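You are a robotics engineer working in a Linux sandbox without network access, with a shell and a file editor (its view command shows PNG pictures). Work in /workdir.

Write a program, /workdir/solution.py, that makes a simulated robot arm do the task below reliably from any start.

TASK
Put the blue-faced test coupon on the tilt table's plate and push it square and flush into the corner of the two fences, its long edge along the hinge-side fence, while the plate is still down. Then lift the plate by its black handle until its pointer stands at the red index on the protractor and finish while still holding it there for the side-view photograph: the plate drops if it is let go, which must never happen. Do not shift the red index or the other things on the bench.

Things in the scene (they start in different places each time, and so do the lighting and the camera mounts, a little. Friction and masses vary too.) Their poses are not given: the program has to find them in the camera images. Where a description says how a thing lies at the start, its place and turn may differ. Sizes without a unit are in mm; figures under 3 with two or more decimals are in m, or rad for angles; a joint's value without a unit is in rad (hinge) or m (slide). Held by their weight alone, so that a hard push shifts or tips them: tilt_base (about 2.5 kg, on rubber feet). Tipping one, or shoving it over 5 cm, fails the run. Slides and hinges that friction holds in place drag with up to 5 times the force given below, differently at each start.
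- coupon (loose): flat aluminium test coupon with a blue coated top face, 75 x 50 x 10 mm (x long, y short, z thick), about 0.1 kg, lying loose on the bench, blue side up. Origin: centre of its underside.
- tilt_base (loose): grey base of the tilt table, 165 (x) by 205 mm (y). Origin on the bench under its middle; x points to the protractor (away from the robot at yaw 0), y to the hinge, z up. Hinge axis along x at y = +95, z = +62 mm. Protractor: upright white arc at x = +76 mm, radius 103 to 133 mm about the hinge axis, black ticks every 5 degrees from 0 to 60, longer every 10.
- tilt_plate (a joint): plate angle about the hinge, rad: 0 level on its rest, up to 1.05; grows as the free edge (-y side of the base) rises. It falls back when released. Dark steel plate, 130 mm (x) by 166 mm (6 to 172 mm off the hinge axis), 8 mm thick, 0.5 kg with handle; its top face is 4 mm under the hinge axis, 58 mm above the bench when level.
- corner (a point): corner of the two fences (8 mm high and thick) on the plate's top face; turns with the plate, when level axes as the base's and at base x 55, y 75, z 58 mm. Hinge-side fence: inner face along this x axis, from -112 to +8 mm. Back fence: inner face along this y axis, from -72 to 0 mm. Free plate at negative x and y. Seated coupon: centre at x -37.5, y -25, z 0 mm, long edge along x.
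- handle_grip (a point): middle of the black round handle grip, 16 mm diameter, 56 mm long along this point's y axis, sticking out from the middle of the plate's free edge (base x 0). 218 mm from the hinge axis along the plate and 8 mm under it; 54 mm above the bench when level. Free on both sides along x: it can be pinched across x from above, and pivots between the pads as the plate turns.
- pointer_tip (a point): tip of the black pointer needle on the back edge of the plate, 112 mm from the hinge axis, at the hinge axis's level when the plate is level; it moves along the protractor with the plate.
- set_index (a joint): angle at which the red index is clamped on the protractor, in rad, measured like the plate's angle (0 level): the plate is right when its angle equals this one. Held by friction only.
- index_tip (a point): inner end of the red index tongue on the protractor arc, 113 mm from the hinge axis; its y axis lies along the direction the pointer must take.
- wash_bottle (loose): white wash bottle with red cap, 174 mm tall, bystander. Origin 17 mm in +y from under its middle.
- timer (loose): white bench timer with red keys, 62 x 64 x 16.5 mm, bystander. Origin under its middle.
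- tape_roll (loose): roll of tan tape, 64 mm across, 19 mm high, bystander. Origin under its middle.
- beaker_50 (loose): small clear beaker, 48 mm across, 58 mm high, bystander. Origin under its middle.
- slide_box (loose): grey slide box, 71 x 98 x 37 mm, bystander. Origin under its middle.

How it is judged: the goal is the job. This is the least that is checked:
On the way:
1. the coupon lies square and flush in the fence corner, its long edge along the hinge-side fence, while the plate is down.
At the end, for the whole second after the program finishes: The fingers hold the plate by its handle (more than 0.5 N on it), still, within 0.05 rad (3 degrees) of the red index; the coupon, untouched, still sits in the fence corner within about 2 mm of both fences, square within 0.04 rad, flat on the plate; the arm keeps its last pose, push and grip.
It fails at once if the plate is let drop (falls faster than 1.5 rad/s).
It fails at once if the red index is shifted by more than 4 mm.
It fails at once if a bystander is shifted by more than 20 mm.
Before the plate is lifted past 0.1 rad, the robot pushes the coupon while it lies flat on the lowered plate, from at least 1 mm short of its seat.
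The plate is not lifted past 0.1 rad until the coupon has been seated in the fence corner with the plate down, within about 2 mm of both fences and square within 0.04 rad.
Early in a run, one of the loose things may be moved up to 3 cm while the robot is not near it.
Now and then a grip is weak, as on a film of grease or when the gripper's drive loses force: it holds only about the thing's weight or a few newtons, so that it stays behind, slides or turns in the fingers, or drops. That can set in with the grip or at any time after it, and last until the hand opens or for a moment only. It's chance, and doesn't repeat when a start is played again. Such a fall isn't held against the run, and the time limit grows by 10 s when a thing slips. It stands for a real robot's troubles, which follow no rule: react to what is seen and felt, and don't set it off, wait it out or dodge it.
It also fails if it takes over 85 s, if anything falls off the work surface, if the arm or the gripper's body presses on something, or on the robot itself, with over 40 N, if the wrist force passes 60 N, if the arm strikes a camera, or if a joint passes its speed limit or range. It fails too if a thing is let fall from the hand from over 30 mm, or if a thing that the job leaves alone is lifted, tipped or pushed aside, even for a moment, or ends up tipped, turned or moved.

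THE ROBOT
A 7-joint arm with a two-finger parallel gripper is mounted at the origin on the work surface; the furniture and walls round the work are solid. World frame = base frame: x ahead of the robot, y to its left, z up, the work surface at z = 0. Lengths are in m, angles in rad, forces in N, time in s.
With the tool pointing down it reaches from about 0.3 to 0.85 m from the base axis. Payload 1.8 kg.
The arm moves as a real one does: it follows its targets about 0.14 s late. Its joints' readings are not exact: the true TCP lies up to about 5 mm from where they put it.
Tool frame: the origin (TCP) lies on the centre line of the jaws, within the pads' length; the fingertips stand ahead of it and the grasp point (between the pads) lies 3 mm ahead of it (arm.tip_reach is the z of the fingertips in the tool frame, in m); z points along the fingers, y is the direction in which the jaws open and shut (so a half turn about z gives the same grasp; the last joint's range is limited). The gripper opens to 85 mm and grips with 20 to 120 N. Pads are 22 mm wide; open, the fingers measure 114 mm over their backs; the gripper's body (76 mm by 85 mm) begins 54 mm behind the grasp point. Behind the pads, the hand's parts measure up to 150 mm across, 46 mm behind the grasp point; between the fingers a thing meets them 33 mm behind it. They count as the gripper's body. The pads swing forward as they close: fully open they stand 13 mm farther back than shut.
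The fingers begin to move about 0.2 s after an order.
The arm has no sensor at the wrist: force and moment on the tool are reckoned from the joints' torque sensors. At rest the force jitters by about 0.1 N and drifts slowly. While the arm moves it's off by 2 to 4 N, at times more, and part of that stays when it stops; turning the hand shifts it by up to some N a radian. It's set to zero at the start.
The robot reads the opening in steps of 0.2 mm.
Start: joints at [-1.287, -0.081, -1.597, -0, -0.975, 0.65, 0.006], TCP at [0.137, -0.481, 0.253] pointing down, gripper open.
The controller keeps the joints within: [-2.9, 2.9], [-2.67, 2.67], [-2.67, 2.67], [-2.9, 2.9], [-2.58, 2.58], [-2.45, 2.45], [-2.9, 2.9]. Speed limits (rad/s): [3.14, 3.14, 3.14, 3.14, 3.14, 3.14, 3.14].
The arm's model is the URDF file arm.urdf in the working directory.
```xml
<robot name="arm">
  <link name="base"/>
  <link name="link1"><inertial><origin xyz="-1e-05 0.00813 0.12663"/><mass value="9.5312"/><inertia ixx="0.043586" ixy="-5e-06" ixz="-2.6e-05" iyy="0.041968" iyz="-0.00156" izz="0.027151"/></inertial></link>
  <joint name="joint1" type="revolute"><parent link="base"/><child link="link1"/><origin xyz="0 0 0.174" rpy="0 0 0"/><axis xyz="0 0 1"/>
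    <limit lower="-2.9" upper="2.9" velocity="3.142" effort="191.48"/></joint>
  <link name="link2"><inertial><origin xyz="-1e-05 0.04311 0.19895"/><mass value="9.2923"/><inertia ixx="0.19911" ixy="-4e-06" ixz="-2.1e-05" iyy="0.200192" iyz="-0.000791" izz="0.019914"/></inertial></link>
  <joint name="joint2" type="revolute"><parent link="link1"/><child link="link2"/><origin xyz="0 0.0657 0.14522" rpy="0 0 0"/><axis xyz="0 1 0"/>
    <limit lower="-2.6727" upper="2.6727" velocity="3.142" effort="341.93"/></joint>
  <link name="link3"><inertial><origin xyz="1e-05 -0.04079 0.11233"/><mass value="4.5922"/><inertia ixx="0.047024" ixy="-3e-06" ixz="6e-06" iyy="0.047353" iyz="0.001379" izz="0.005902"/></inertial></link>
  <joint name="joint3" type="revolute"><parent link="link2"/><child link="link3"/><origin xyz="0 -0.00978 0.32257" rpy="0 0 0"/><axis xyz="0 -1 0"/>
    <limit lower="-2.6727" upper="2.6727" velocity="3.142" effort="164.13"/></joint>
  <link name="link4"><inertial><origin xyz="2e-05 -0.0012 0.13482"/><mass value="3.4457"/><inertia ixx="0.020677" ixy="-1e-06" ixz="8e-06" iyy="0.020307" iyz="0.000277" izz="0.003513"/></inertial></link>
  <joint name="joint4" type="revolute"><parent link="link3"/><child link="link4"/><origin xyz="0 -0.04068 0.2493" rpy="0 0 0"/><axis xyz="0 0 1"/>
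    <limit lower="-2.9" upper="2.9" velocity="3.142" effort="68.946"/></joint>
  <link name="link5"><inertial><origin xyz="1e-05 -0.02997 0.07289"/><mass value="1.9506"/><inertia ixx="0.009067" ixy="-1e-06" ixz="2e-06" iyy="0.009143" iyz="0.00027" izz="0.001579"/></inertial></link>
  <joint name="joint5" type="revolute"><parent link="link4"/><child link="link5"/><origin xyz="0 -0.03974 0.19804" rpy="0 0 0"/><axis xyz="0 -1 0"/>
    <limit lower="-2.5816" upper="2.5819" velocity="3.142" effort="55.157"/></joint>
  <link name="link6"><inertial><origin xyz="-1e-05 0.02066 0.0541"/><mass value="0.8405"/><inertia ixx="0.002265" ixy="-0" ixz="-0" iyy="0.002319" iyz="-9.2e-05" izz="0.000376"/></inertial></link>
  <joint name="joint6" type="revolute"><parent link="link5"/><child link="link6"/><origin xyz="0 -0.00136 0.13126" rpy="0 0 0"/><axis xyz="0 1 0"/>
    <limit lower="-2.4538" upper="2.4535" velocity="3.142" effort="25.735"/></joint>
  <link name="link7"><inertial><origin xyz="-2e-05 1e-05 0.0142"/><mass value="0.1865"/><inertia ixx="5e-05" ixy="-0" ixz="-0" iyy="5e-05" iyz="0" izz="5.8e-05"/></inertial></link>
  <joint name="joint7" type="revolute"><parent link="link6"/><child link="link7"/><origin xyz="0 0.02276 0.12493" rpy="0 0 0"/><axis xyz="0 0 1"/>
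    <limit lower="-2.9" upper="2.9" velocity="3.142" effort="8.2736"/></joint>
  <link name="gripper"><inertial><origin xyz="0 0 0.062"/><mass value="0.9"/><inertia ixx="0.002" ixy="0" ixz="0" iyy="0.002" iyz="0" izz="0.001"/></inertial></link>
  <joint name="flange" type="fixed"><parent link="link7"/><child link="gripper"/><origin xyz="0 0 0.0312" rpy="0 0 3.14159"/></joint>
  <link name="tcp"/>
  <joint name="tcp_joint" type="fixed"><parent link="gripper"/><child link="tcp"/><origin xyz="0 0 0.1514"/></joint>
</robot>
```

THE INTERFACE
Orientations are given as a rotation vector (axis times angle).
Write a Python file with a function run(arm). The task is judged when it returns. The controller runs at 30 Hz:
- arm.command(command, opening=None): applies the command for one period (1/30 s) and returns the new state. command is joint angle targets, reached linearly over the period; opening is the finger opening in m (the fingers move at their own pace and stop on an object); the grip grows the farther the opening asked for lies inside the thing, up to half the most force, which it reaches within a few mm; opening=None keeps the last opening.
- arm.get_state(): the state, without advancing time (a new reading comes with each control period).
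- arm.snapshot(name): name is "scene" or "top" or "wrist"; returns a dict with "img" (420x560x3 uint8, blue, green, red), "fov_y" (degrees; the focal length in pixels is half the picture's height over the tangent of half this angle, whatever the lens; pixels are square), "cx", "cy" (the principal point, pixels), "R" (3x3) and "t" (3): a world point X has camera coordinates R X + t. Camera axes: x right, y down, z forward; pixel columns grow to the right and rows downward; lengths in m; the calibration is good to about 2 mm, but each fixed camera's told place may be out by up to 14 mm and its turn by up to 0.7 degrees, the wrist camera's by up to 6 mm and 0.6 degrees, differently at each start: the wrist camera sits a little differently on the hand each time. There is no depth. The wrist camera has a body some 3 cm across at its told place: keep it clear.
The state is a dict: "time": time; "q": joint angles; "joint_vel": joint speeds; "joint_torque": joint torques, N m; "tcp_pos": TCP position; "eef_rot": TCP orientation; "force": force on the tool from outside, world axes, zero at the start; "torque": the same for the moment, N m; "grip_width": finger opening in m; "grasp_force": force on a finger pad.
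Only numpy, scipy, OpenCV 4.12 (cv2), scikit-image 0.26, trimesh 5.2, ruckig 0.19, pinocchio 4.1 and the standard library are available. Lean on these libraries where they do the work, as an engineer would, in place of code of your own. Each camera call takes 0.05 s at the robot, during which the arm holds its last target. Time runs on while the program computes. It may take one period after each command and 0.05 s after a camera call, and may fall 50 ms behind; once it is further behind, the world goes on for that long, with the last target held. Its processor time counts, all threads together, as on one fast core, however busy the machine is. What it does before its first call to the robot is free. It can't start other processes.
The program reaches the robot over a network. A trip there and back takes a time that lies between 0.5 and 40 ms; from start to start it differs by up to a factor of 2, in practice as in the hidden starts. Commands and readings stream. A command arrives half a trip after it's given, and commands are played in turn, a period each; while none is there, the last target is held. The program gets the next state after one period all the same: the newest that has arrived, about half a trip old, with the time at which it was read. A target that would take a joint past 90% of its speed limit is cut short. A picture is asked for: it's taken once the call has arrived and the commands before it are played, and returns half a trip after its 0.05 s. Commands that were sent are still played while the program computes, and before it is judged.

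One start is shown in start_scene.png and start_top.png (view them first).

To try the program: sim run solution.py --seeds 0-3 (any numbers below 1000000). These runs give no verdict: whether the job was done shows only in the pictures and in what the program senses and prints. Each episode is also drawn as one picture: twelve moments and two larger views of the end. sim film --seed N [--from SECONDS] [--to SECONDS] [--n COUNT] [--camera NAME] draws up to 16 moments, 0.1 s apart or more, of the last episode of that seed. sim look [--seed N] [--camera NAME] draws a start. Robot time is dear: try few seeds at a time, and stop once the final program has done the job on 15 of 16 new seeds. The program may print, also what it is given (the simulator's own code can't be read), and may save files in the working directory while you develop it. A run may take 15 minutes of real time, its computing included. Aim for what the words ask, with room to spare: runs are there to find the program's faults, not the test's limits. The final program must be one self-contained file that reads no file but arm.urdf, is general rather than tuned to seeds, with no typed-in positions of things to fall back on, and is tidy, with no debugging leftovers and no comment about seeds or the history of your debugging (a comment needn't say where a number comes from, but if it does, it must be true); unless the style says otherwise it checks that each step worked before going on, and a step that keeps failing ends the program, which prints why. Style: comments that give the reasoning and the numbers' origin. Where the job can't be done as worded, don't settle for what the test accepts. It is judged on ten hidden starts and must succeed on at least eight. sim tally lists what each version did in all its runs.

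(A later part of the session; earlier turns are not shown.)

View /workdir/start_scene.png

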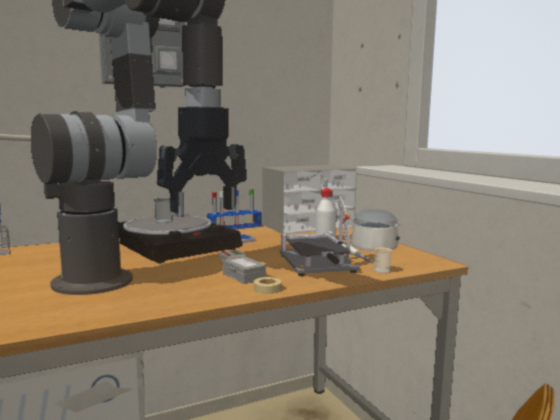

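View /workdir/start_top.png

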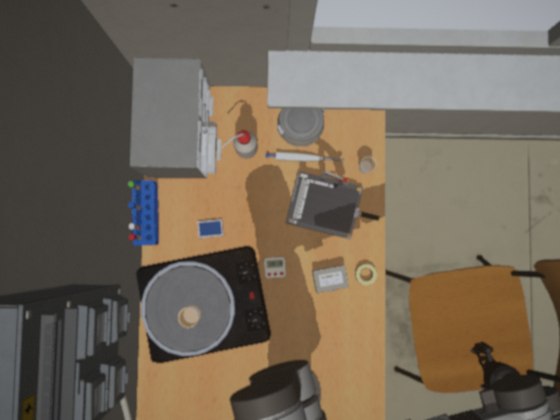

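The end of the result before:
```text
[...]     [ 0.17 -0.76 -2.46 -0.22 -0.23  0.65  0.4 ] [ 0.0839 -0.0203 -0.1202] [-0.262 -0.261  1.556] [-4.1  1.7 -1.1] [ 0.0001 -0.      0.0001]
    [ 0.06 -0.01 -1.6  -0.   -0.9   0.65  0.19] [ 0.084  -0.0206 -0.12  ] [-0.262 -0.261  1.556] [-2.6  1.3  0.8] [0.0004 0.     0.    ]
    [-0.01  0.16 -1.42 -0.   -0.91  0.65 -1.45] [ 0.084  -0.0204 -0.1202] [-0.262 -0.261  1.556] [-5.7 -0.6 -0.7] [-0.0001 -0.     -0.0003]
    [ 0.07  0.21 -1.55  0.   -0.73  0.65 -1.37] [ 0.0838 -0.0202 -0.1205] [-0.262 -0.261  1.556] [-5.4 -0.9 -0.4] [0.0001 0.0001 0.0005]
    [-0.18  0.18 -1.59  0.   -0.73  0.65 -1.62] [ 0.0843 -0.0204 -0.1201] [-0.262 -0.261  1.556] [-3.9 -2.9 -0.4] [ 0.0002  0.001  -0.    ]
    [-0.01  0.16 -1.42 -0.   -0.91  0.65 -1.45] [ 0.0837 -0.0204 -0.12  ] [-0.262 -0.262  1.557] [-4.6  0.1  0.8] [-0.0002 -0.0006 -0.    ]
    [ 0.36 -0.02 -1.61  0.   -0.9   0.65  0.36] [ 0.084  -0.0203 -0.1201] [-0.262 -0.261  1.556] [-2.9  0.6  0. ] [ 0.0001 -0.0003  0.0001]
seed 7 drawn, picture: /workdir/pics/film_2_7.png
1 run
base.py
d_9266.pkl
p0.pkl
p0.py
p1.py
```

```bash
cd /workdir; python -c "
import cv2,numpy as np,pickle
d=pickle.load(open('dev/d_9266.pkl','rb'))
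ims=[v['img'] for v in d['views']]
cv2.imwrite('m.png',np.vstack([np.hstack(ims[i*3:i*3+3]) for i in range(3)]))
print(d['views'][0]['fov_y'],d['views'][0]['cx'],d['views'][0]['cy'])
"
```

View /workdir/m.png

View /workdir/pics/film_2_7.png

```text
70.56353463823797 277.96825141368225 205.42181860880189
```

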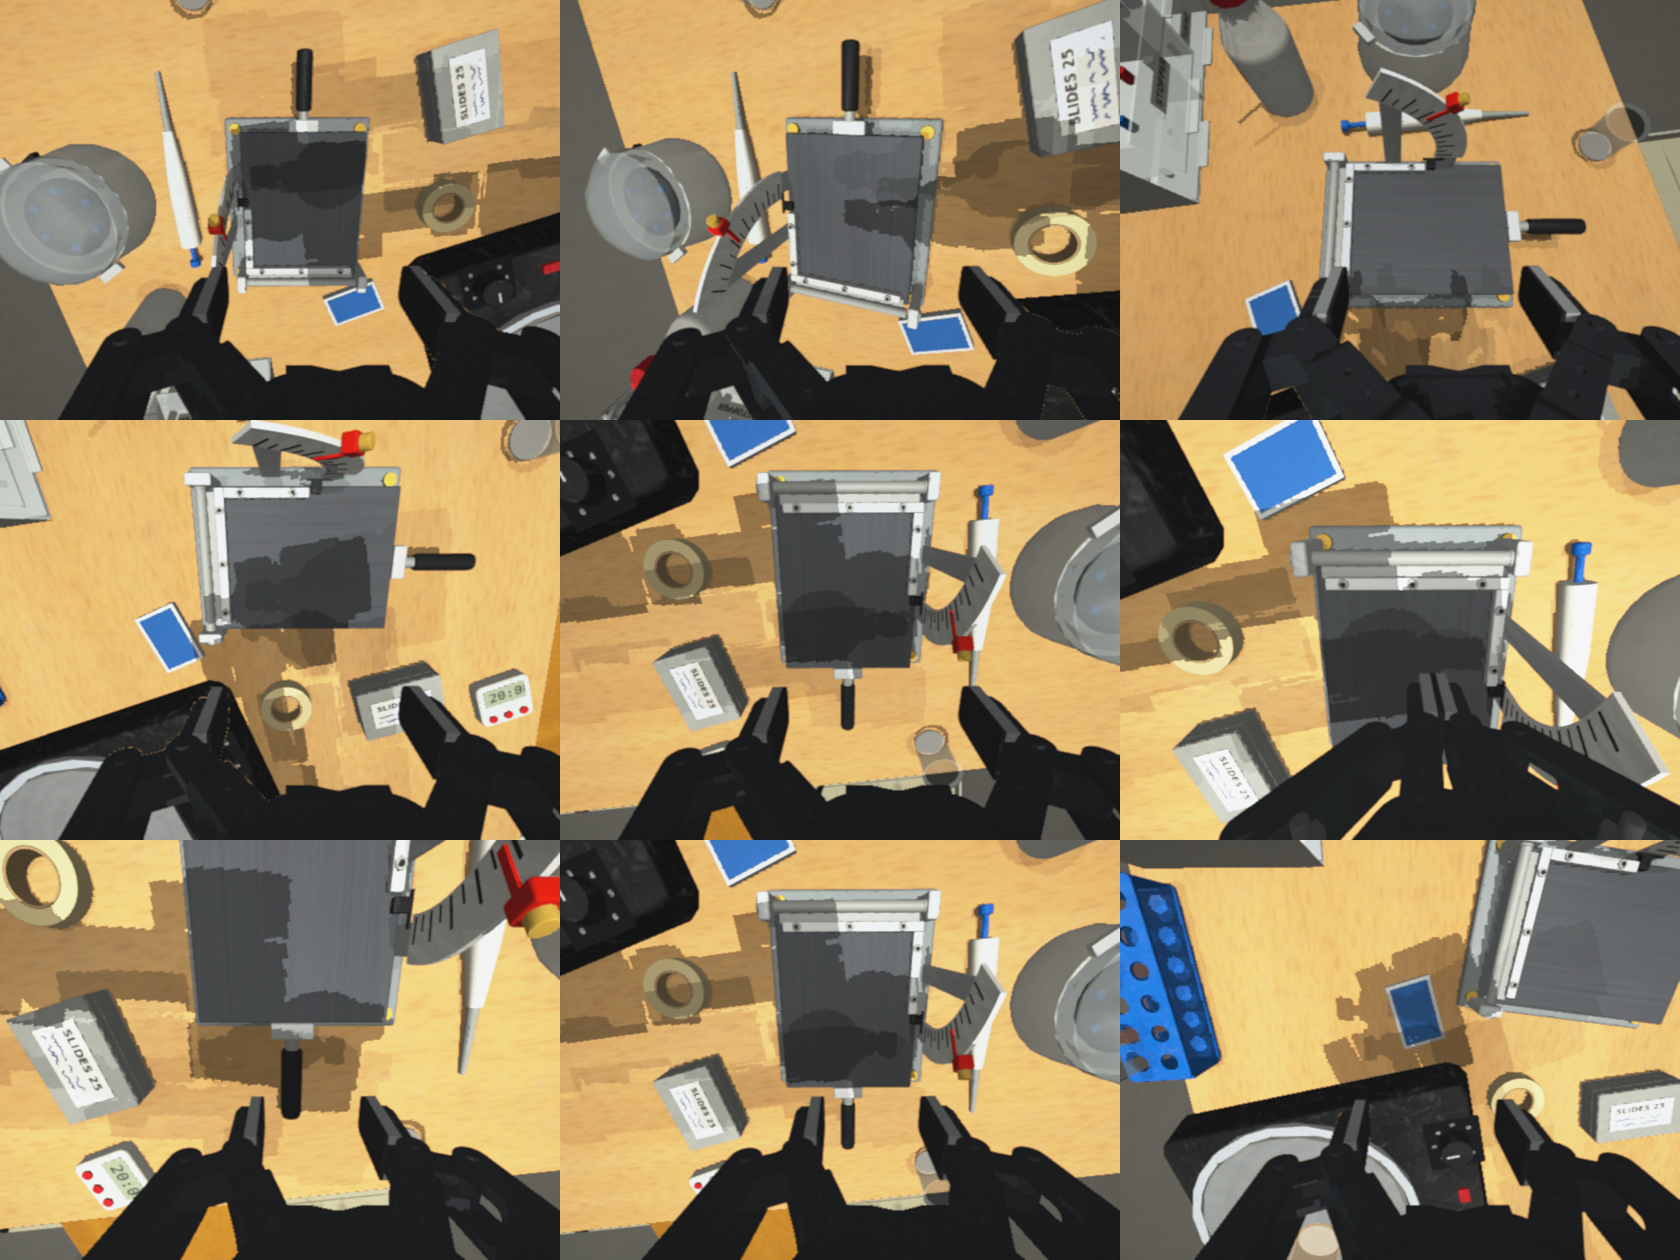

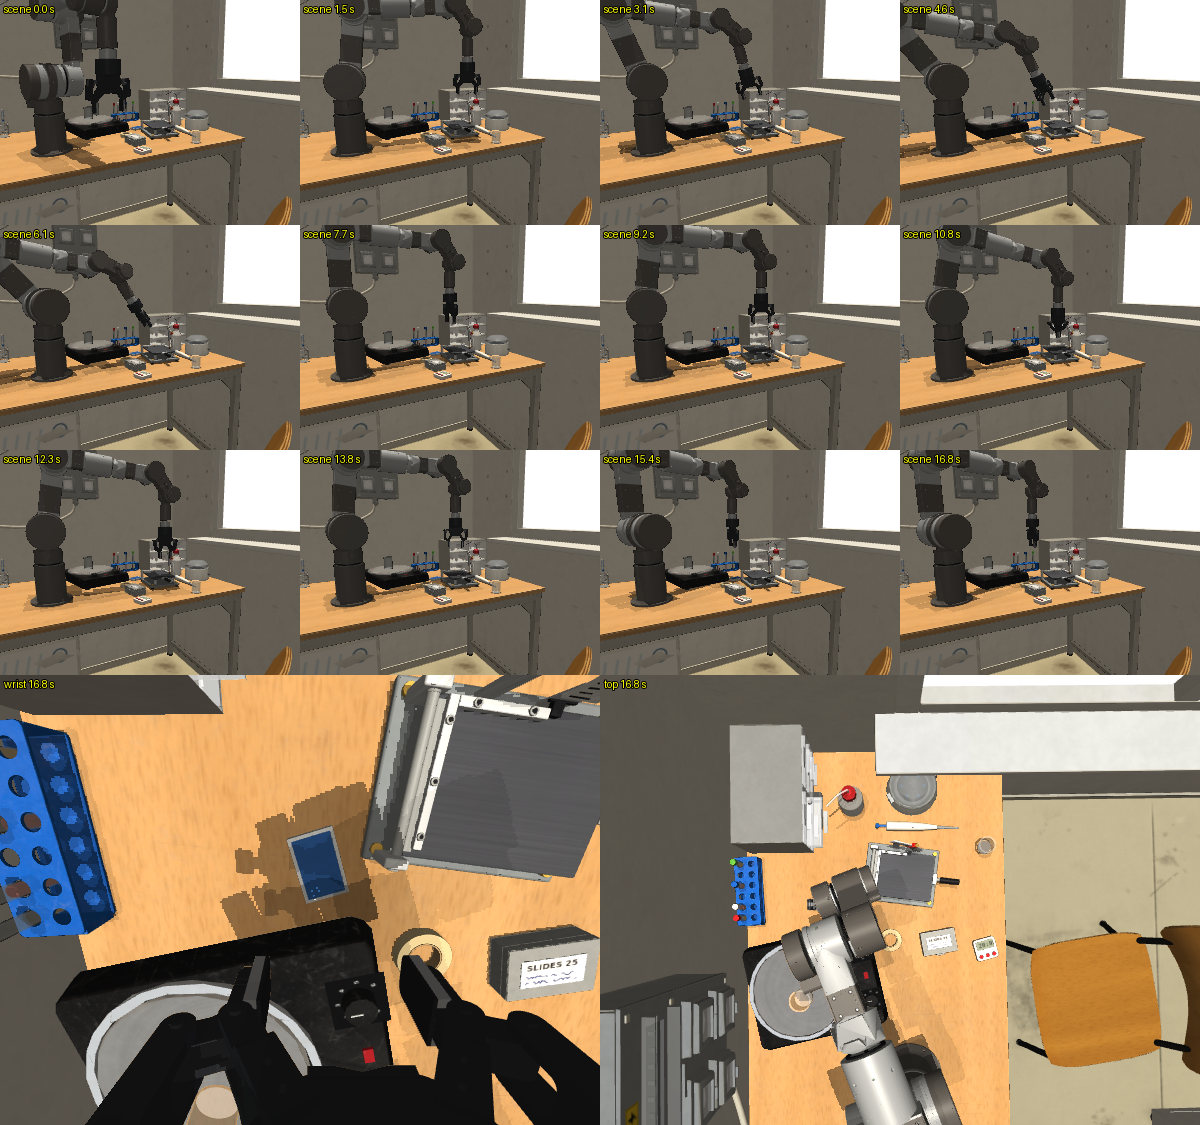

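```bash
cd /workdir; python -c "
import cv2,numpy as np,pickle
d=pickle.load(open('dev/d_9266.pkl','rb'))
v=[v['img'] for v in d['views']]
z=lambda i,x,y:cv2.resize(v[i][y:y+270,x:x+300],None,fx=3,fy=3,interpolation=cv2.INTER_CUBIC)
cv2.imwrite('m.png',np.vstack([np.hstack([z(2,180,50),z(1,110,60)]),np.hstack([z(4,180,40),z(6,260,0)])]))
"
```

View /workdir/m.png

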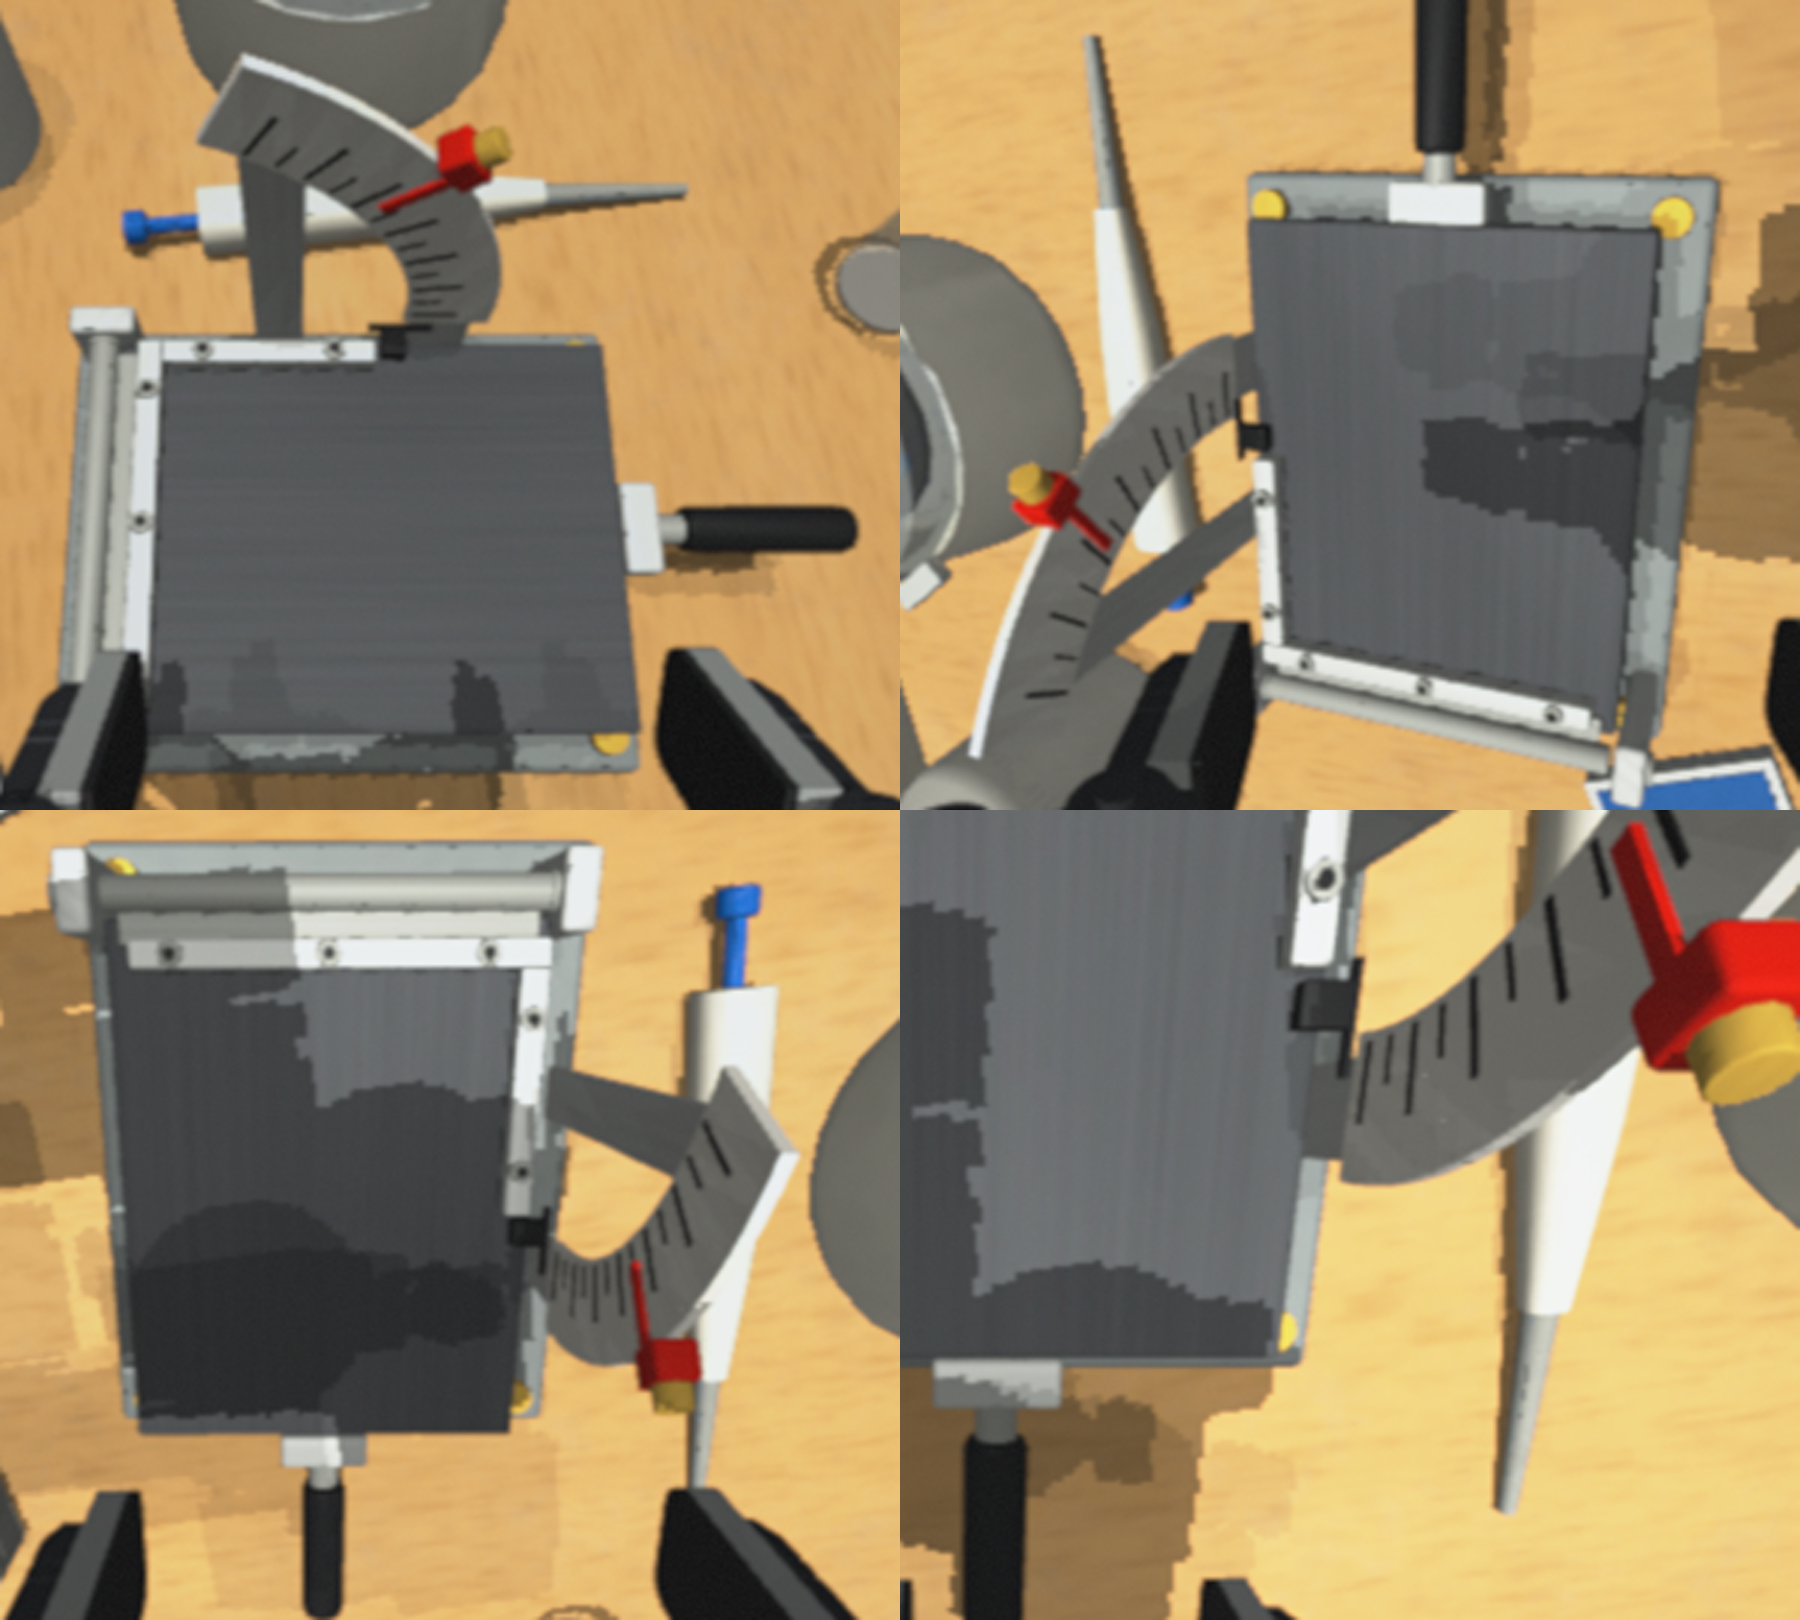

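```bash
cd /workdir; cat > dev/v1.py <<'E'
exec(open('dev/base.py').read())
from scipy.optimize import least_squares
from scipy.ndimage import map_coordinates
import sys
d=pickle.load(open('dev/d_9266.pkl','rb'))
m=pin.buildModelFromUrdf('arm.urdf')
def seg(a,b,n,out):
    a,b=np.array(a)/1e3,np.array(b)/1e3; P=a+(b-a)*np.linspace(0,1,n)[:,None]
    return P,np.tile(np.array(out,float),(n,1))
E=[seg((-52,75,66),(50,75,66),16,(0,1,0)),seg((55,8,66),(55,70,66),12,(1,0,0)),
   seg((-65,-60,58),(-65,65,58),14,(-1,0,0)),seg((-55,-77,58),(-20,-77,58),6,(0,-1,0)),seg((20,-77,58),(55,-77,58),6,(0,-1,0)),
   seg((-10,-77,58),(10,-77,58),3,(0,-1,0)),seg((65,-65,58),(65,-45,58),4,(1,0,0)),seg((63,8,66),(63,70,66),8,(-1,0,0))]
def model(cam):
    L=list(E); v=cam-np.array([0,0,.054]); v[1]=0; D=np.linalg.norm(v); v/=D; n=np.array([v[2],0,-v[0]]); c=.008/D
    for s in(-1,1):
        o=c*v+s*np.sqrt(1-c*c)*n
        L.append(seg(np.array([0,-100,54])+8*o,np.array([0,-143,54])+8*o,8,o))
    T=np.vstack([np.tile(p[-1]-p[0],(len(p),1)) for p,_ in L]); T/=np.linalg.norm(T,axis=1)[:,None]
    return np.vstack([l[0] for l in L]),np.vstack([l[1] for l in L]),T,np.concatenate([[i]*len(l[0]) for i,l in enumerate(L)])
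def se3(x): M=np.eye(4); M[:3,:3]=Rot.from_rotvec(x[3:]).as_matrix(); M[:3,3]=x[:3]; return M
def proj(Kc,M,P): X=(P@M[:3,:3].T+M[:3,3])@Kc.T; return X[:,:2]/X[:,2:]
def CW(c): M=np.eye(4); M[:3,:3]=c['R']; M[:3,3]=c['t']; return M
def match(c,M,w):
    P,O,T,I=model(np.linalg.inv(M)[:3,3]); Kc=K(c); u=proj(Kc,M,P); t=proj(Kc,M,P+1e-3*T)-u; t/=np.linalg.norm(t,axis=1)[:,None]
    n=t[:,::-1]*[1,-1]; n*=np.sign(((proj(Kc,M,P+1e-3*O)-u)*n).sum(1))[:,None]
    s=np.arange(-w-1,w+1.1,.5); G=u[:,None,None]+s[None,:,None,None]*n[:,None,None]+np.array([-1.5,0,1.5])[None,None,:,None]*t[:,None,None]
    g=c['img'].max(2).astype(np.float32)
    pr=map_coordinates(g,[G[...,1],G[...,0]],order=1,mode='nearest').mean(2)
    gr=pr[:,3:]-pr[:,:-3]; s=(s[3:]+s[:-3])/2; k=gr[:,1:-1].argmax(1)+1; r=np.arange(len(k))
    a,b,cc=gr[r,k-1],gr[r,k],gr[r,k+1]; off=s[k]+.25*(a-cc)/np.minimum(a-2*b+cc,-1e-6)
    ok=(b>8)&(b>=a)&(b>=cc)&(u[:,0]>3)&(u[:,0]<556)&(u[:,1]>3)&(u[:,1]<416)
    return P[ok],(u+off[:,None]*n)[ok],n[ok],I[ok]
V=[d['views'][i] for i in (0,1,2,3,4,5,6,7)]
T0=se3([d['T'][1],d['T'][2],0,0,0,d['T'][3]])
x=np.zeros(12)
def pose(c,x): return se3(x[6:])@CW(c)@T0@se3(x[:6])
for w in (20,12,8,4,3,2):
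    Ms=[match(c,pose(c,x),w) for c in V]
    f=lambda x:np.concatenate([((proj(K(c),pose(c,x),P)-q)*n).sum(1) for c,(P,q,n,I) in zip(V,Ms)]+[x/np.array([.05,.05,.004,.005,.005,.2,.004,.004,.004,.006,.006,.006])])
    r=least_squares(f,x,loss='cauchy',f_scale=max(w/4,.5),x_scale=.01); x=r.x; print(w,np.round(x*1e3,1),np.median(abs(r.fun)))
ims=[]
for c in V:
    M=pose(c,x); P,q,n,I=match(c,M,3); e=((proj(K(c),M,P)-q)*n).sum(1)
    print([round(np.median(e[I==i]),1) if (I==i).any() else None for i in range(10)])
    r=least_squares(lambda y:np.r_[((proj(K(c),M@se3(y),P)-q)*n).sum(1),y/.01],np.zeros(6),loss='cauchy',f_scale=.5); print('   ',np.round(r.x*1e3,1),np.median(abs(r.fun)))
    c['M']=M
pickle.dump(V,open('dev/V.pkl','wb'))
def rect(c,o,a,b,nx,ny,res):
    A=np.c_[np.array(a)*res,np.array(b)*res,o]; M=c['M']; H=K(c)@(M[:3,:3]@A+np.outer(M[:3,3],[0,0,1]))
    return cv2.warpPerspective(c['img'],H,(nx,ny),flags=cv2.INTER_CUBIC|cv2.WARP_INVERSE_MAP)
ims=[]
for i in (1,2,4,6):
    im=rect(V[i],[.074,.095,.222],[0,-1,0],[0,0,-1],680,720,.00025)
    for a in np.radians(np.arange(0,61,10)):
        for r in (103,113,133): cv2.circle(im,(int(r*4*np.cos(a)),int(640-r*4*np.sin(a))),2,(0,255,0),-1)
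    ims.append(im)
cv2.imwrite('m.png',np.vstack([np.hstack(ims[:2]),np.hstack(ims[2:])]))
E
python dev/v1.py; python -c "
import pickle,numpy as np
d=pickle.load(open('dev/d_9266.pkl','rb'))
for q,s in d['log'][250:400:3]: print(round(s['time'],2),np.round(s['force'],1),np.round(s['tcp_pos'],4),s['grip_width'],round(s['grasp_force'],1))"; python -c "import matplotlib"
```

View /workdir/m.png

```text
20 [ -8.8 -10.8   0.6  14.7  -1.4   3.8  -0.1   0.2  -4.8  -7.   -9.1  -4.4] 0.8959052827710305
12 [ -9.  -11.1   1.5   7.1   1.4   0.5  -1.6   2.3  -3.1   0.6  -3.4  -5.6] 0.5450491781499605
8 [ -8.9 -11.    1.6   7.5   1.    0.5  -2.2   1.8  -2.6  -0.9  -0.7  -5.2] 0.47299167544645604
4 [ -8.8 -10.8   1.8   9.    0.2   0.3  -2.4   1.1  -2.   -2.7   0.4  -4. ] 0.40264037303512523
3 [ -8.4 -10.9   1.5   6.6  -2.1  -0.8  -2.7   0.8  -1.5  -3.8   1.8  -3.3] 0.32289119899923296
2 [ -8.3 -10.8   1.4   6.5  -3.   -0.9  -2.4   0.7  -1.4  -4.3   1.1  -3.3] 0.30918264706797394
[np.float64(-0.4), np.float64(-0.2), np.float64(-0.7), np.float64(-0.2), np.float64(-0.2), np.float64(0.2), np.float64(-0.3), np.float64(-0.1), np.float64(0.7), np.float64(0.2)]
    [-0.6 -0.3  1.6  0.3 10.5  1.6] 0.13404017523507267
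[np.float64(0.0), np.float64(-0.3), np.float64(-0.3), np.float64(-1.5), np.float64(-1.1), np.float64(-0.2), np.float64(0.1), np.float64(0.5), np.float64(1.5), np.float64(-0.2)]
    [-0.5 -1.   1.4  2.4  2.9  1.9] 0.15233552262679637
[np.float64(0.7), np.float64(-0.2), np.float64(-0.0), np.float64(-0.2), np.float64(-0.2), np.float64(-1.3), None, np.float64(-0.4), np.float64(0.2), np.float64(0.3)]
    [ 0.1 -0.4 -0.4  1.9  0.3 -0.9] 0.15588445032619339
[np.float64(-0.3), np.float64(0.1), np.float64(0.3), np.float64(1.0), np.float64(1.2), np.float64(-0.1), np.float64(0.4), np.float64(-0.5), np.float64(-0.0), np.float64(0.5)]
    [-0.2  0.4 -1.4 -0.9  1.7 -1.5] 0.1155782966043176
[np.float64(-0.1), np.float64(0.1), np.float64(0.4), np.float64(0.2), np.float64(0.5), np.float64(-0.7), np.float64(0.4), np.float64(-0.3), np.float64(0.6), np.float64(0.4)]
    [ 0.  -0.  -0.8 -1.4  2.3  0.6] 0.15112837580163002
[np.float64(-0.1), np.float64(-0.1), np.float64(-1.7), None, np.float64(-0.1), None, None, np.float64(-0.3), np.float64(-0.6), None]
    [-0.8  0.7  1.9  2.9  1.7  0.7] 0.18509031090810055
[None, np.float64(-0.5), np.float64(-2.3), np.float64(-0.4), np.float64(-0.6), np.float64(-1.2), np.float64(0.1), np.float64(0.4), np.float64(0.6), np.float64(0.2)]
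    [-1.6  0.   2.5 -0.7 21.5 -0.3] 0.20026606793011437
[np.float64(-0.1), np.float64(0.1), np.float64(0.3), np.float64(0.2), np.float64(0.2), np.float64(-0.7), np.float64(-0.7), np.float64(-0.2), np.float64(0.5), np.float64(0.4)]
    [ 0.2 -0.2 -0.6 -3.2 -0.7  0.6] 0.11783396050372134
8.79 [-5.4 -0.5 -0.3] [ 0.5768 -0.0109  0.2193] 0.085376 0.0
8.89 [-5.  -1.5 -1.2] [ 0.5777 -0.0116  0.2193] 0.085376 0.0
8.99 [-5.4 -0.6 -0.5] [ 0.578  -0.0118  0.2195] 0.085376 0.0
9.09 [-5.3 -0.2 -0.7] [ 0.5781 -0.0118  0.2197] 0.085376 0.0
9.19 [-5.5 -0.1 -0.6] [ 0.5779 -0.0118  0.2197] 0.085376 0.0
9.29 [-5.6 -0.4 -0.8] [ 0.578  -0.0118  0.2197] 0.085376 0.0
9.46 [-5.7 -0.6 -0.7] [ 0.578  -0.0118  0.2197] 0.085376 0.0
9.56 [-5.9 -0.4 -0.7] [ 0.578  -0.0118  0.2197] 0.085376 0.0
9.66 [-6.1 -0.5 -0.3] [ 0.578  -0.0118  0.2197] 0.085376 0.0
9.76 [-4.5 -2.6  3.4] [ 0.5834 -0.0085  0.2156] 0.07544 0.0
9.86 [-4.9 -1.6  1.3] [0.5852 0.0037 0.1953] 0.061456 0.0
9.96 [-4.7 -0.7  0.2] [0.5852 0.0179 0.1706] 0.046552 0.0
10.06 [-4.6 -0.8  0.1] [0.5841 0.0297 0.1513] 0.030912 0.0
10.16 [-6.  -0.9 -2.2] [0.5838 0.035  0.1428] 0.014904 0.0
10.26 [-6.2 -1.1 -1.3] [0.5855 0.0366 0.1423] 0.000736 0.0
10.36 [-5.4 -2.1 -0.7] [0.5857 0.0372 0.1418] 0.0 0.0
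10.46 [-5.9 -0.9 -0.6] [0.5851 0.0375 0.141 ] 0.0 0.0
10.56 [-5.8 -0.7 -0.6] [0.585  0.0377 0.1407] 0.0 0.0
10.72 [-5.5 -1.2 -0.4] [0.5847 0.038  0.1404] 0.0 0.0
10.82 [-5.3 -0.7 -0.2] [0.5846 0.038  0.1402] 0.0 0.0
10.93 [-3.8  2.2  2.5] [0.5842 0.0305 0.1392] 0.005888 0.0
11.03 [-5.   1.4 -0.6] [0.5817 0.0017 0.1367] 0.020792 0.0
11.12 [-4.5 -2.1  1.1] [ 0.5778 -0.0381  0.1367] 0.035696 0.0
11.22 [-6.1 -2.7  0. ] [ 0.5716 -0.0747  0.137 ] 0.049496 0.0
11.32 [-4.6 -4.2 -0. ] [ 0.5667 -0.0952  0.1369] 0.050048 0.0
11.43 [-4.4 -3.9 -0.1] [ 0.5655 -0.1006  0.1375] 0.050048 0.0
11.53 [-3.  -3.2 -0.7] [ 0.566  -0.1017  0.1388] 0.050048 0.0
11.62 [-3.  -3.7 -0.3] [ 0.566  -0.1019  0.1394] 0.050048 0.0
11.72 [-3.5 -3.7 -0.5] [ 0.5661 -0.1024  0.1397] 0.050048 0.0
11.89 [-4.  -2.9 -0.8] [ 0.566  -0.1031  0.14  ] 0.050048 0.0
11.99 [-3.6 -2.8 -0.9] [ 0.566  -0.1033  0.1401] 0.050048 0.0
12.09 [-3.6 -5.1 -1.3] [ 0.5653 -0.1025  0.1405] 0.050048 0.0
12.19 [-5.3 -3.8 -2.1] [ 0.5653 -0.0883  0.1499] 0.050048 0.0
12.29 [-5.1 -2.3 -0.6] [ 0.5729 -0.0648  0.1731] 0.050048 0.0
12.39 [-6.3 -0.4  0.1] [ 0.5774 -0.0389  0.1967] 0.050048 0.0
12.49 [-5.1 -0.5  1.4] [ 0.5792 -0.0211  0.2129] 0.050048 0.0
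12.59 [-5.7 -0.2  0.3] [ 0.5785 -0.0146  0.218 ] 0.050048 0.0
12.69 [-4.4  0.6  0.5] [ 0.5769 -0.0134  0.218 ] 0.050048 0.0
12.79 [-4.   0.1  0.7] [ 0.5773 -0.0131  0.2189] 0.050048 0.0
12.89 [-3.7  0.   0.6] [ 0.5775 -0.0128  0.2195] 0.050048 0.0
13.06 [-4.6  0.1  0.8] [ 0.5778 -0.0123  0.22  ] 0.050048 0.0
13.16 [-4.7 -0.2  0.9] [ 0.5779 -0.0121  0.2201] 0.050048 0.0
13.26 [-4.8 -0.7  0.8] [ 0.5779 -0.0118  0.2202] 0.050048 0.0
13.36 [-5.4 -1.   0.3] [ 0.5779 -0.0105  0.2201] 0.06072 0.0
13.46 [-5.2 -1.9  0.7] [ 0.5778 -0.0067  0.2208] 0.064952 0.0
13.56 [-4.7 -2.7  0.2] [5.777e-01 2.000e-04 2.232e-01] 0.064952 0.0
13.66 [-5.  -1.7  0.2] [0.5745 0.0108 0.2233] 0.064952 0.0
13.76 [-4.6 -1.7 -0. ] [0.57   0.0248 0.2234] 0.064952 0.0
13.86 [-4.9 -1.3  0.2] [0.564  0.0417 0.2238] 0.064952 0.0
13.96 [-4.9 -0.1 -0.2] [0.5566 0.0607 0.224 ] 0.064952 0.0
Traceback (most recent call last):
  File "<string>", line 1, in <module>
    import matplotlib
ModuleNotFoundError: No module named 'matplotlib'
```

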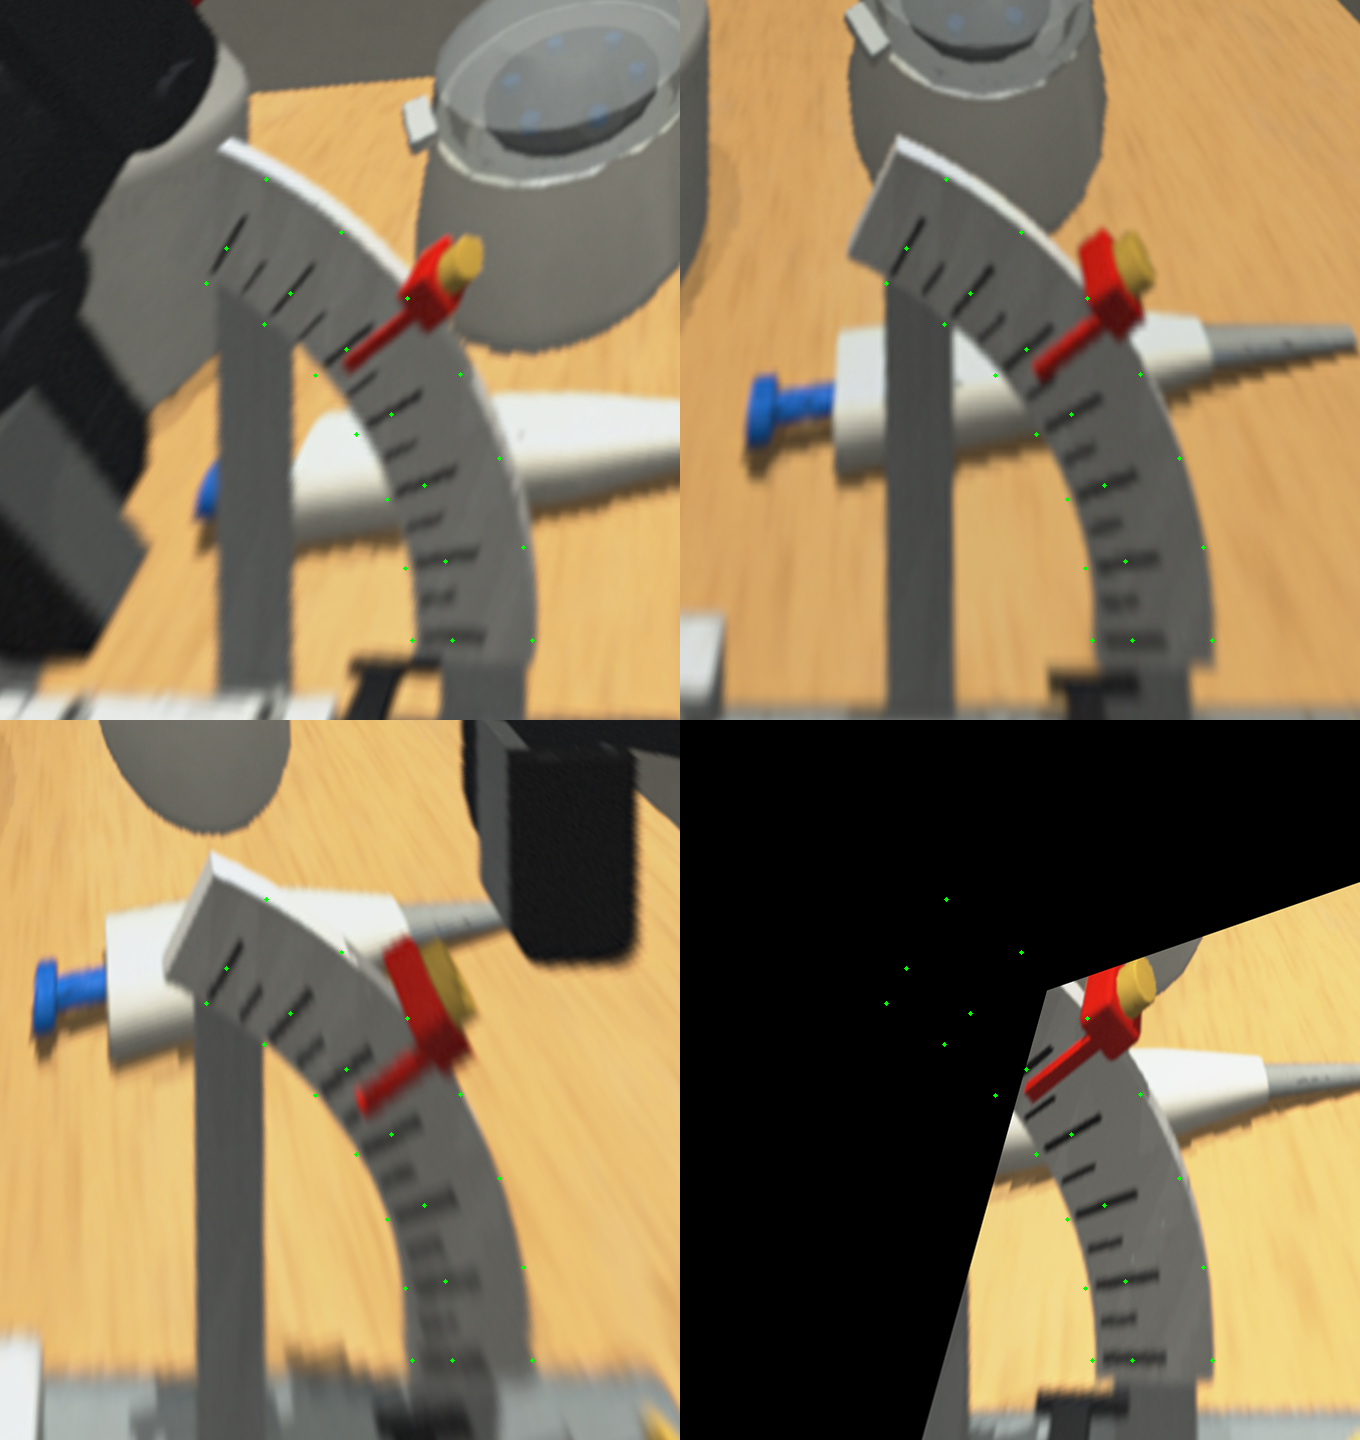

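```bash
cd /workdir; cat > dev/v2.py <<'E'
src=open('dev/v1.py').read(); exec(src[:src.index("V=[d[")])
V=pickle.load(open('dev/V.pkl','rb'))
def projd(c,M,P,k,fs=0):
    X=P@M[:3,:3].T+M[:3,3]; p=X[:,:2]/X[:,2:]; p=p*(1+fs+k*(p*p).sum(1,keepdims=True)); Kc=K(c); return p*Kc[0,0]+Kc[:2,2]
def ticks(c,M,xp):
    A=np.radians(np.arange(0,61,5)); A=np.r_[A,A[::2]]; r=np.r_[[.1095]*13,[.117]*7]
    P=np.c_[A*0+xp,.095-r*np.cos(A),.062+r*np.sin(A)]; T=np.c_[A*0,-np.cos(A),np.sin(A)]
    u=proj(K(c),M,P); t=proj(K(c),M,P+1e-3*T)-u; t/=np.linalg.norm(t,axis=1)[:,None]; n=t[:,::-1]*[1,-1]
    s=np.arange(-3.5,3.6,.5); G=u[:,None,None]+s[None,:,None,None]*n[:,None,None]+np.array([-1,0,1])[None,None,:,None]*t[:,None,None]
    pr=map_coordinates(c['img'].max(2).astype(float),[G[...,1],G[...,0]],order=1,mode='nearest').mean(2)
    gr=pr[:,6:]+pr[:,:-6]-2*pr[:,3:-3]; s=s[3:-3]; k=gr[:,1:-1].argmax(1)+1; r=np.arange(len(k))
    a,b,cc=gr[r,k-1],gr[r,k],gr[r,k+1]; off=s[k]+.25*(a-cc)/np.minimum(a-2*b+cc,-1e-6); ok=(b>20)&(b>=a)&(b>=cc)
    return P[ok],(u+off[:,None]*n)[ok],n[ok]
y=np.zeros(6*len(V)+4)
for it in range(3):
    Ms=[match(c,c['M']@se3(y[6*i:6*i+6]),3) for i,c in enumerate(V)]
    Ts=[ticks(c,c['M']@se3(y[6*i:6*i+6]),.074) for i,c in enumerate(V)]
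    def f(y):
        o=[]
        for i,c in enumerate(V):
            M=c['M']@se3(y[6*i:6*i+6]); P,q,n,I=Ms[i]; o.append(((projd(c,M,P,y[-1])-q)*n).sum(1)+y[-3]*100)
            P,q,n=Ts[i]; o.append(((projd(c,M,P+[y[-2],0,0],y[-1])-q)*n).sum(1))
        return np.r_[np.concatenate(o),y[:-4]/.02,y[-4]]
    r=least_squares(f,y,loss='cauchy',f_scale=.5,x_scale=.01); y=r.x; print(y[-3:],np.median(abs(r.fun)),[len(t[0]) for t in Ts])
print(np.round(y[:-4].reshape(-1,6)*1e3,1))
for i,c in enumerate(V):
    M=c['M']@se3(y[6*i:6*i+6]); P,q,n,I=Ms[i]; e=((projd(c,M,P,y[-1])-q)*n).sum(1)
    print([float(round(np.median(e[I==i]),1)) if (I==i).any() else None for i in range(10)])
for xp in (.070,.071,.072,.073):
  o=[]
  for i,c in enumerate(V):
    M=c['M']@se3(y[6*i:6*i+6]); A=np.arange(0,1.1,.002); r=np.arange(.116,.126,.001)
    a,rr=np.meshgrid(A,r); P=np.c_[a.ravel()*0+xp,.095-(rr*np.cos(a)).ravel(),.062+(rr*np.sin(a)).ravel()]
    u=projd(c,M,P,y[-1]); im=c['img'].astype(float); red=(im[...,2]-2*im[...,1]).clip(0)
    p=map_coordinates(red,[u[:,1],u[:,0]],order=1).reshape(a.shape).mean(0); p=(p-.3*p.max()).clip(0); o.append(round(float((p*A).sum()/(p.sum()+1e-9)),3))
  print(xp,o)
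E
python dev/v2.py
```

```text
[-0.00151927 -0.00022186 -0.01459335] 0.13818005519457294 [13, 20, 20, 16, 19, 13, 14, 19]
[-0.00189246 -0.0002421  -0.01142911] 0.13404452541674394 [14, 20, 20, 16, 19, 9, 7, 19]
[-0.00152014 -0.00020703 -0.01645414] 0.14368674107223456 [14, 20, 20, 16, 19, 11, 5, 19]
[[-0.2 -0.4  2.4  4.   4.   1.8]
 [-0.9 -1.5  2.6 -1.2  3.1  2. ]
 [-0.5 -0.5  0.8 -1.1  7.2 -2.1]
 [ 0.   0.2 -0.1 -5.3  4.5 -0.4]
 [ 0.1  0.3  0.2 -1.8  0.5  0.4]
 [-0.8  1.1  2.3  5.1  2.   1.3]
 [-1.1 -1.7  3.7  3.2  9.8  1.2]
 [ 0.2  0.1  0.3 -5.4 -1.8 -0. ]]
[0.3, -0.1, -0.1, 0.2, 0.1, 0.5, 0.0, -0.2, 0.6, 0.2]
[0.2, 0.1, 0.2, -0.1, 0.1, 1.0, 0.8, 0.0, 1.1, 0.4]
[0.3, -0.1, -0.0, 0.3, 0.3, -0.8, 0.6, -0.5, 0.2, 0.2]
[0.2, 0.0, 0.1, 0.4, 0.2, -0.9, -0.0, -0.3, 0.1, 0.3]
[0.1, 0.0, 0.2, 0.0, 0.2, -0.9, -0.3, -0.1, 0.5, 0.5]
[0.2, -0.1, 0.2, None, 0.3, None, None, -0.4, -0.1, None]
[None, -0.1, -0.0, 0.4, -0.1, 2.8, 0.8, 0.1, 1.2, 0.0]
[0.1, 0.1, 0.1, 0.2, 0.2, -0.7, -0.5, -0.0, 0.4, 0.5]
0.07 [0.695, 0.683, 0.693, 0.72, 0.7, 0.0, 0.7, 0.702]
0.071 [0.679, 0.679, 0.682, 0.685, 0.679, 0.0, 0.693, 0.681]
0.072 [0.662, 0.675, 0.671, 0.647, 0.658, 0.0, 0.685, 0.661]
0.073 [0.647, 0.671, 0.66, 0.611, 0.638, 0.0, 0.678, 0.64]
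```

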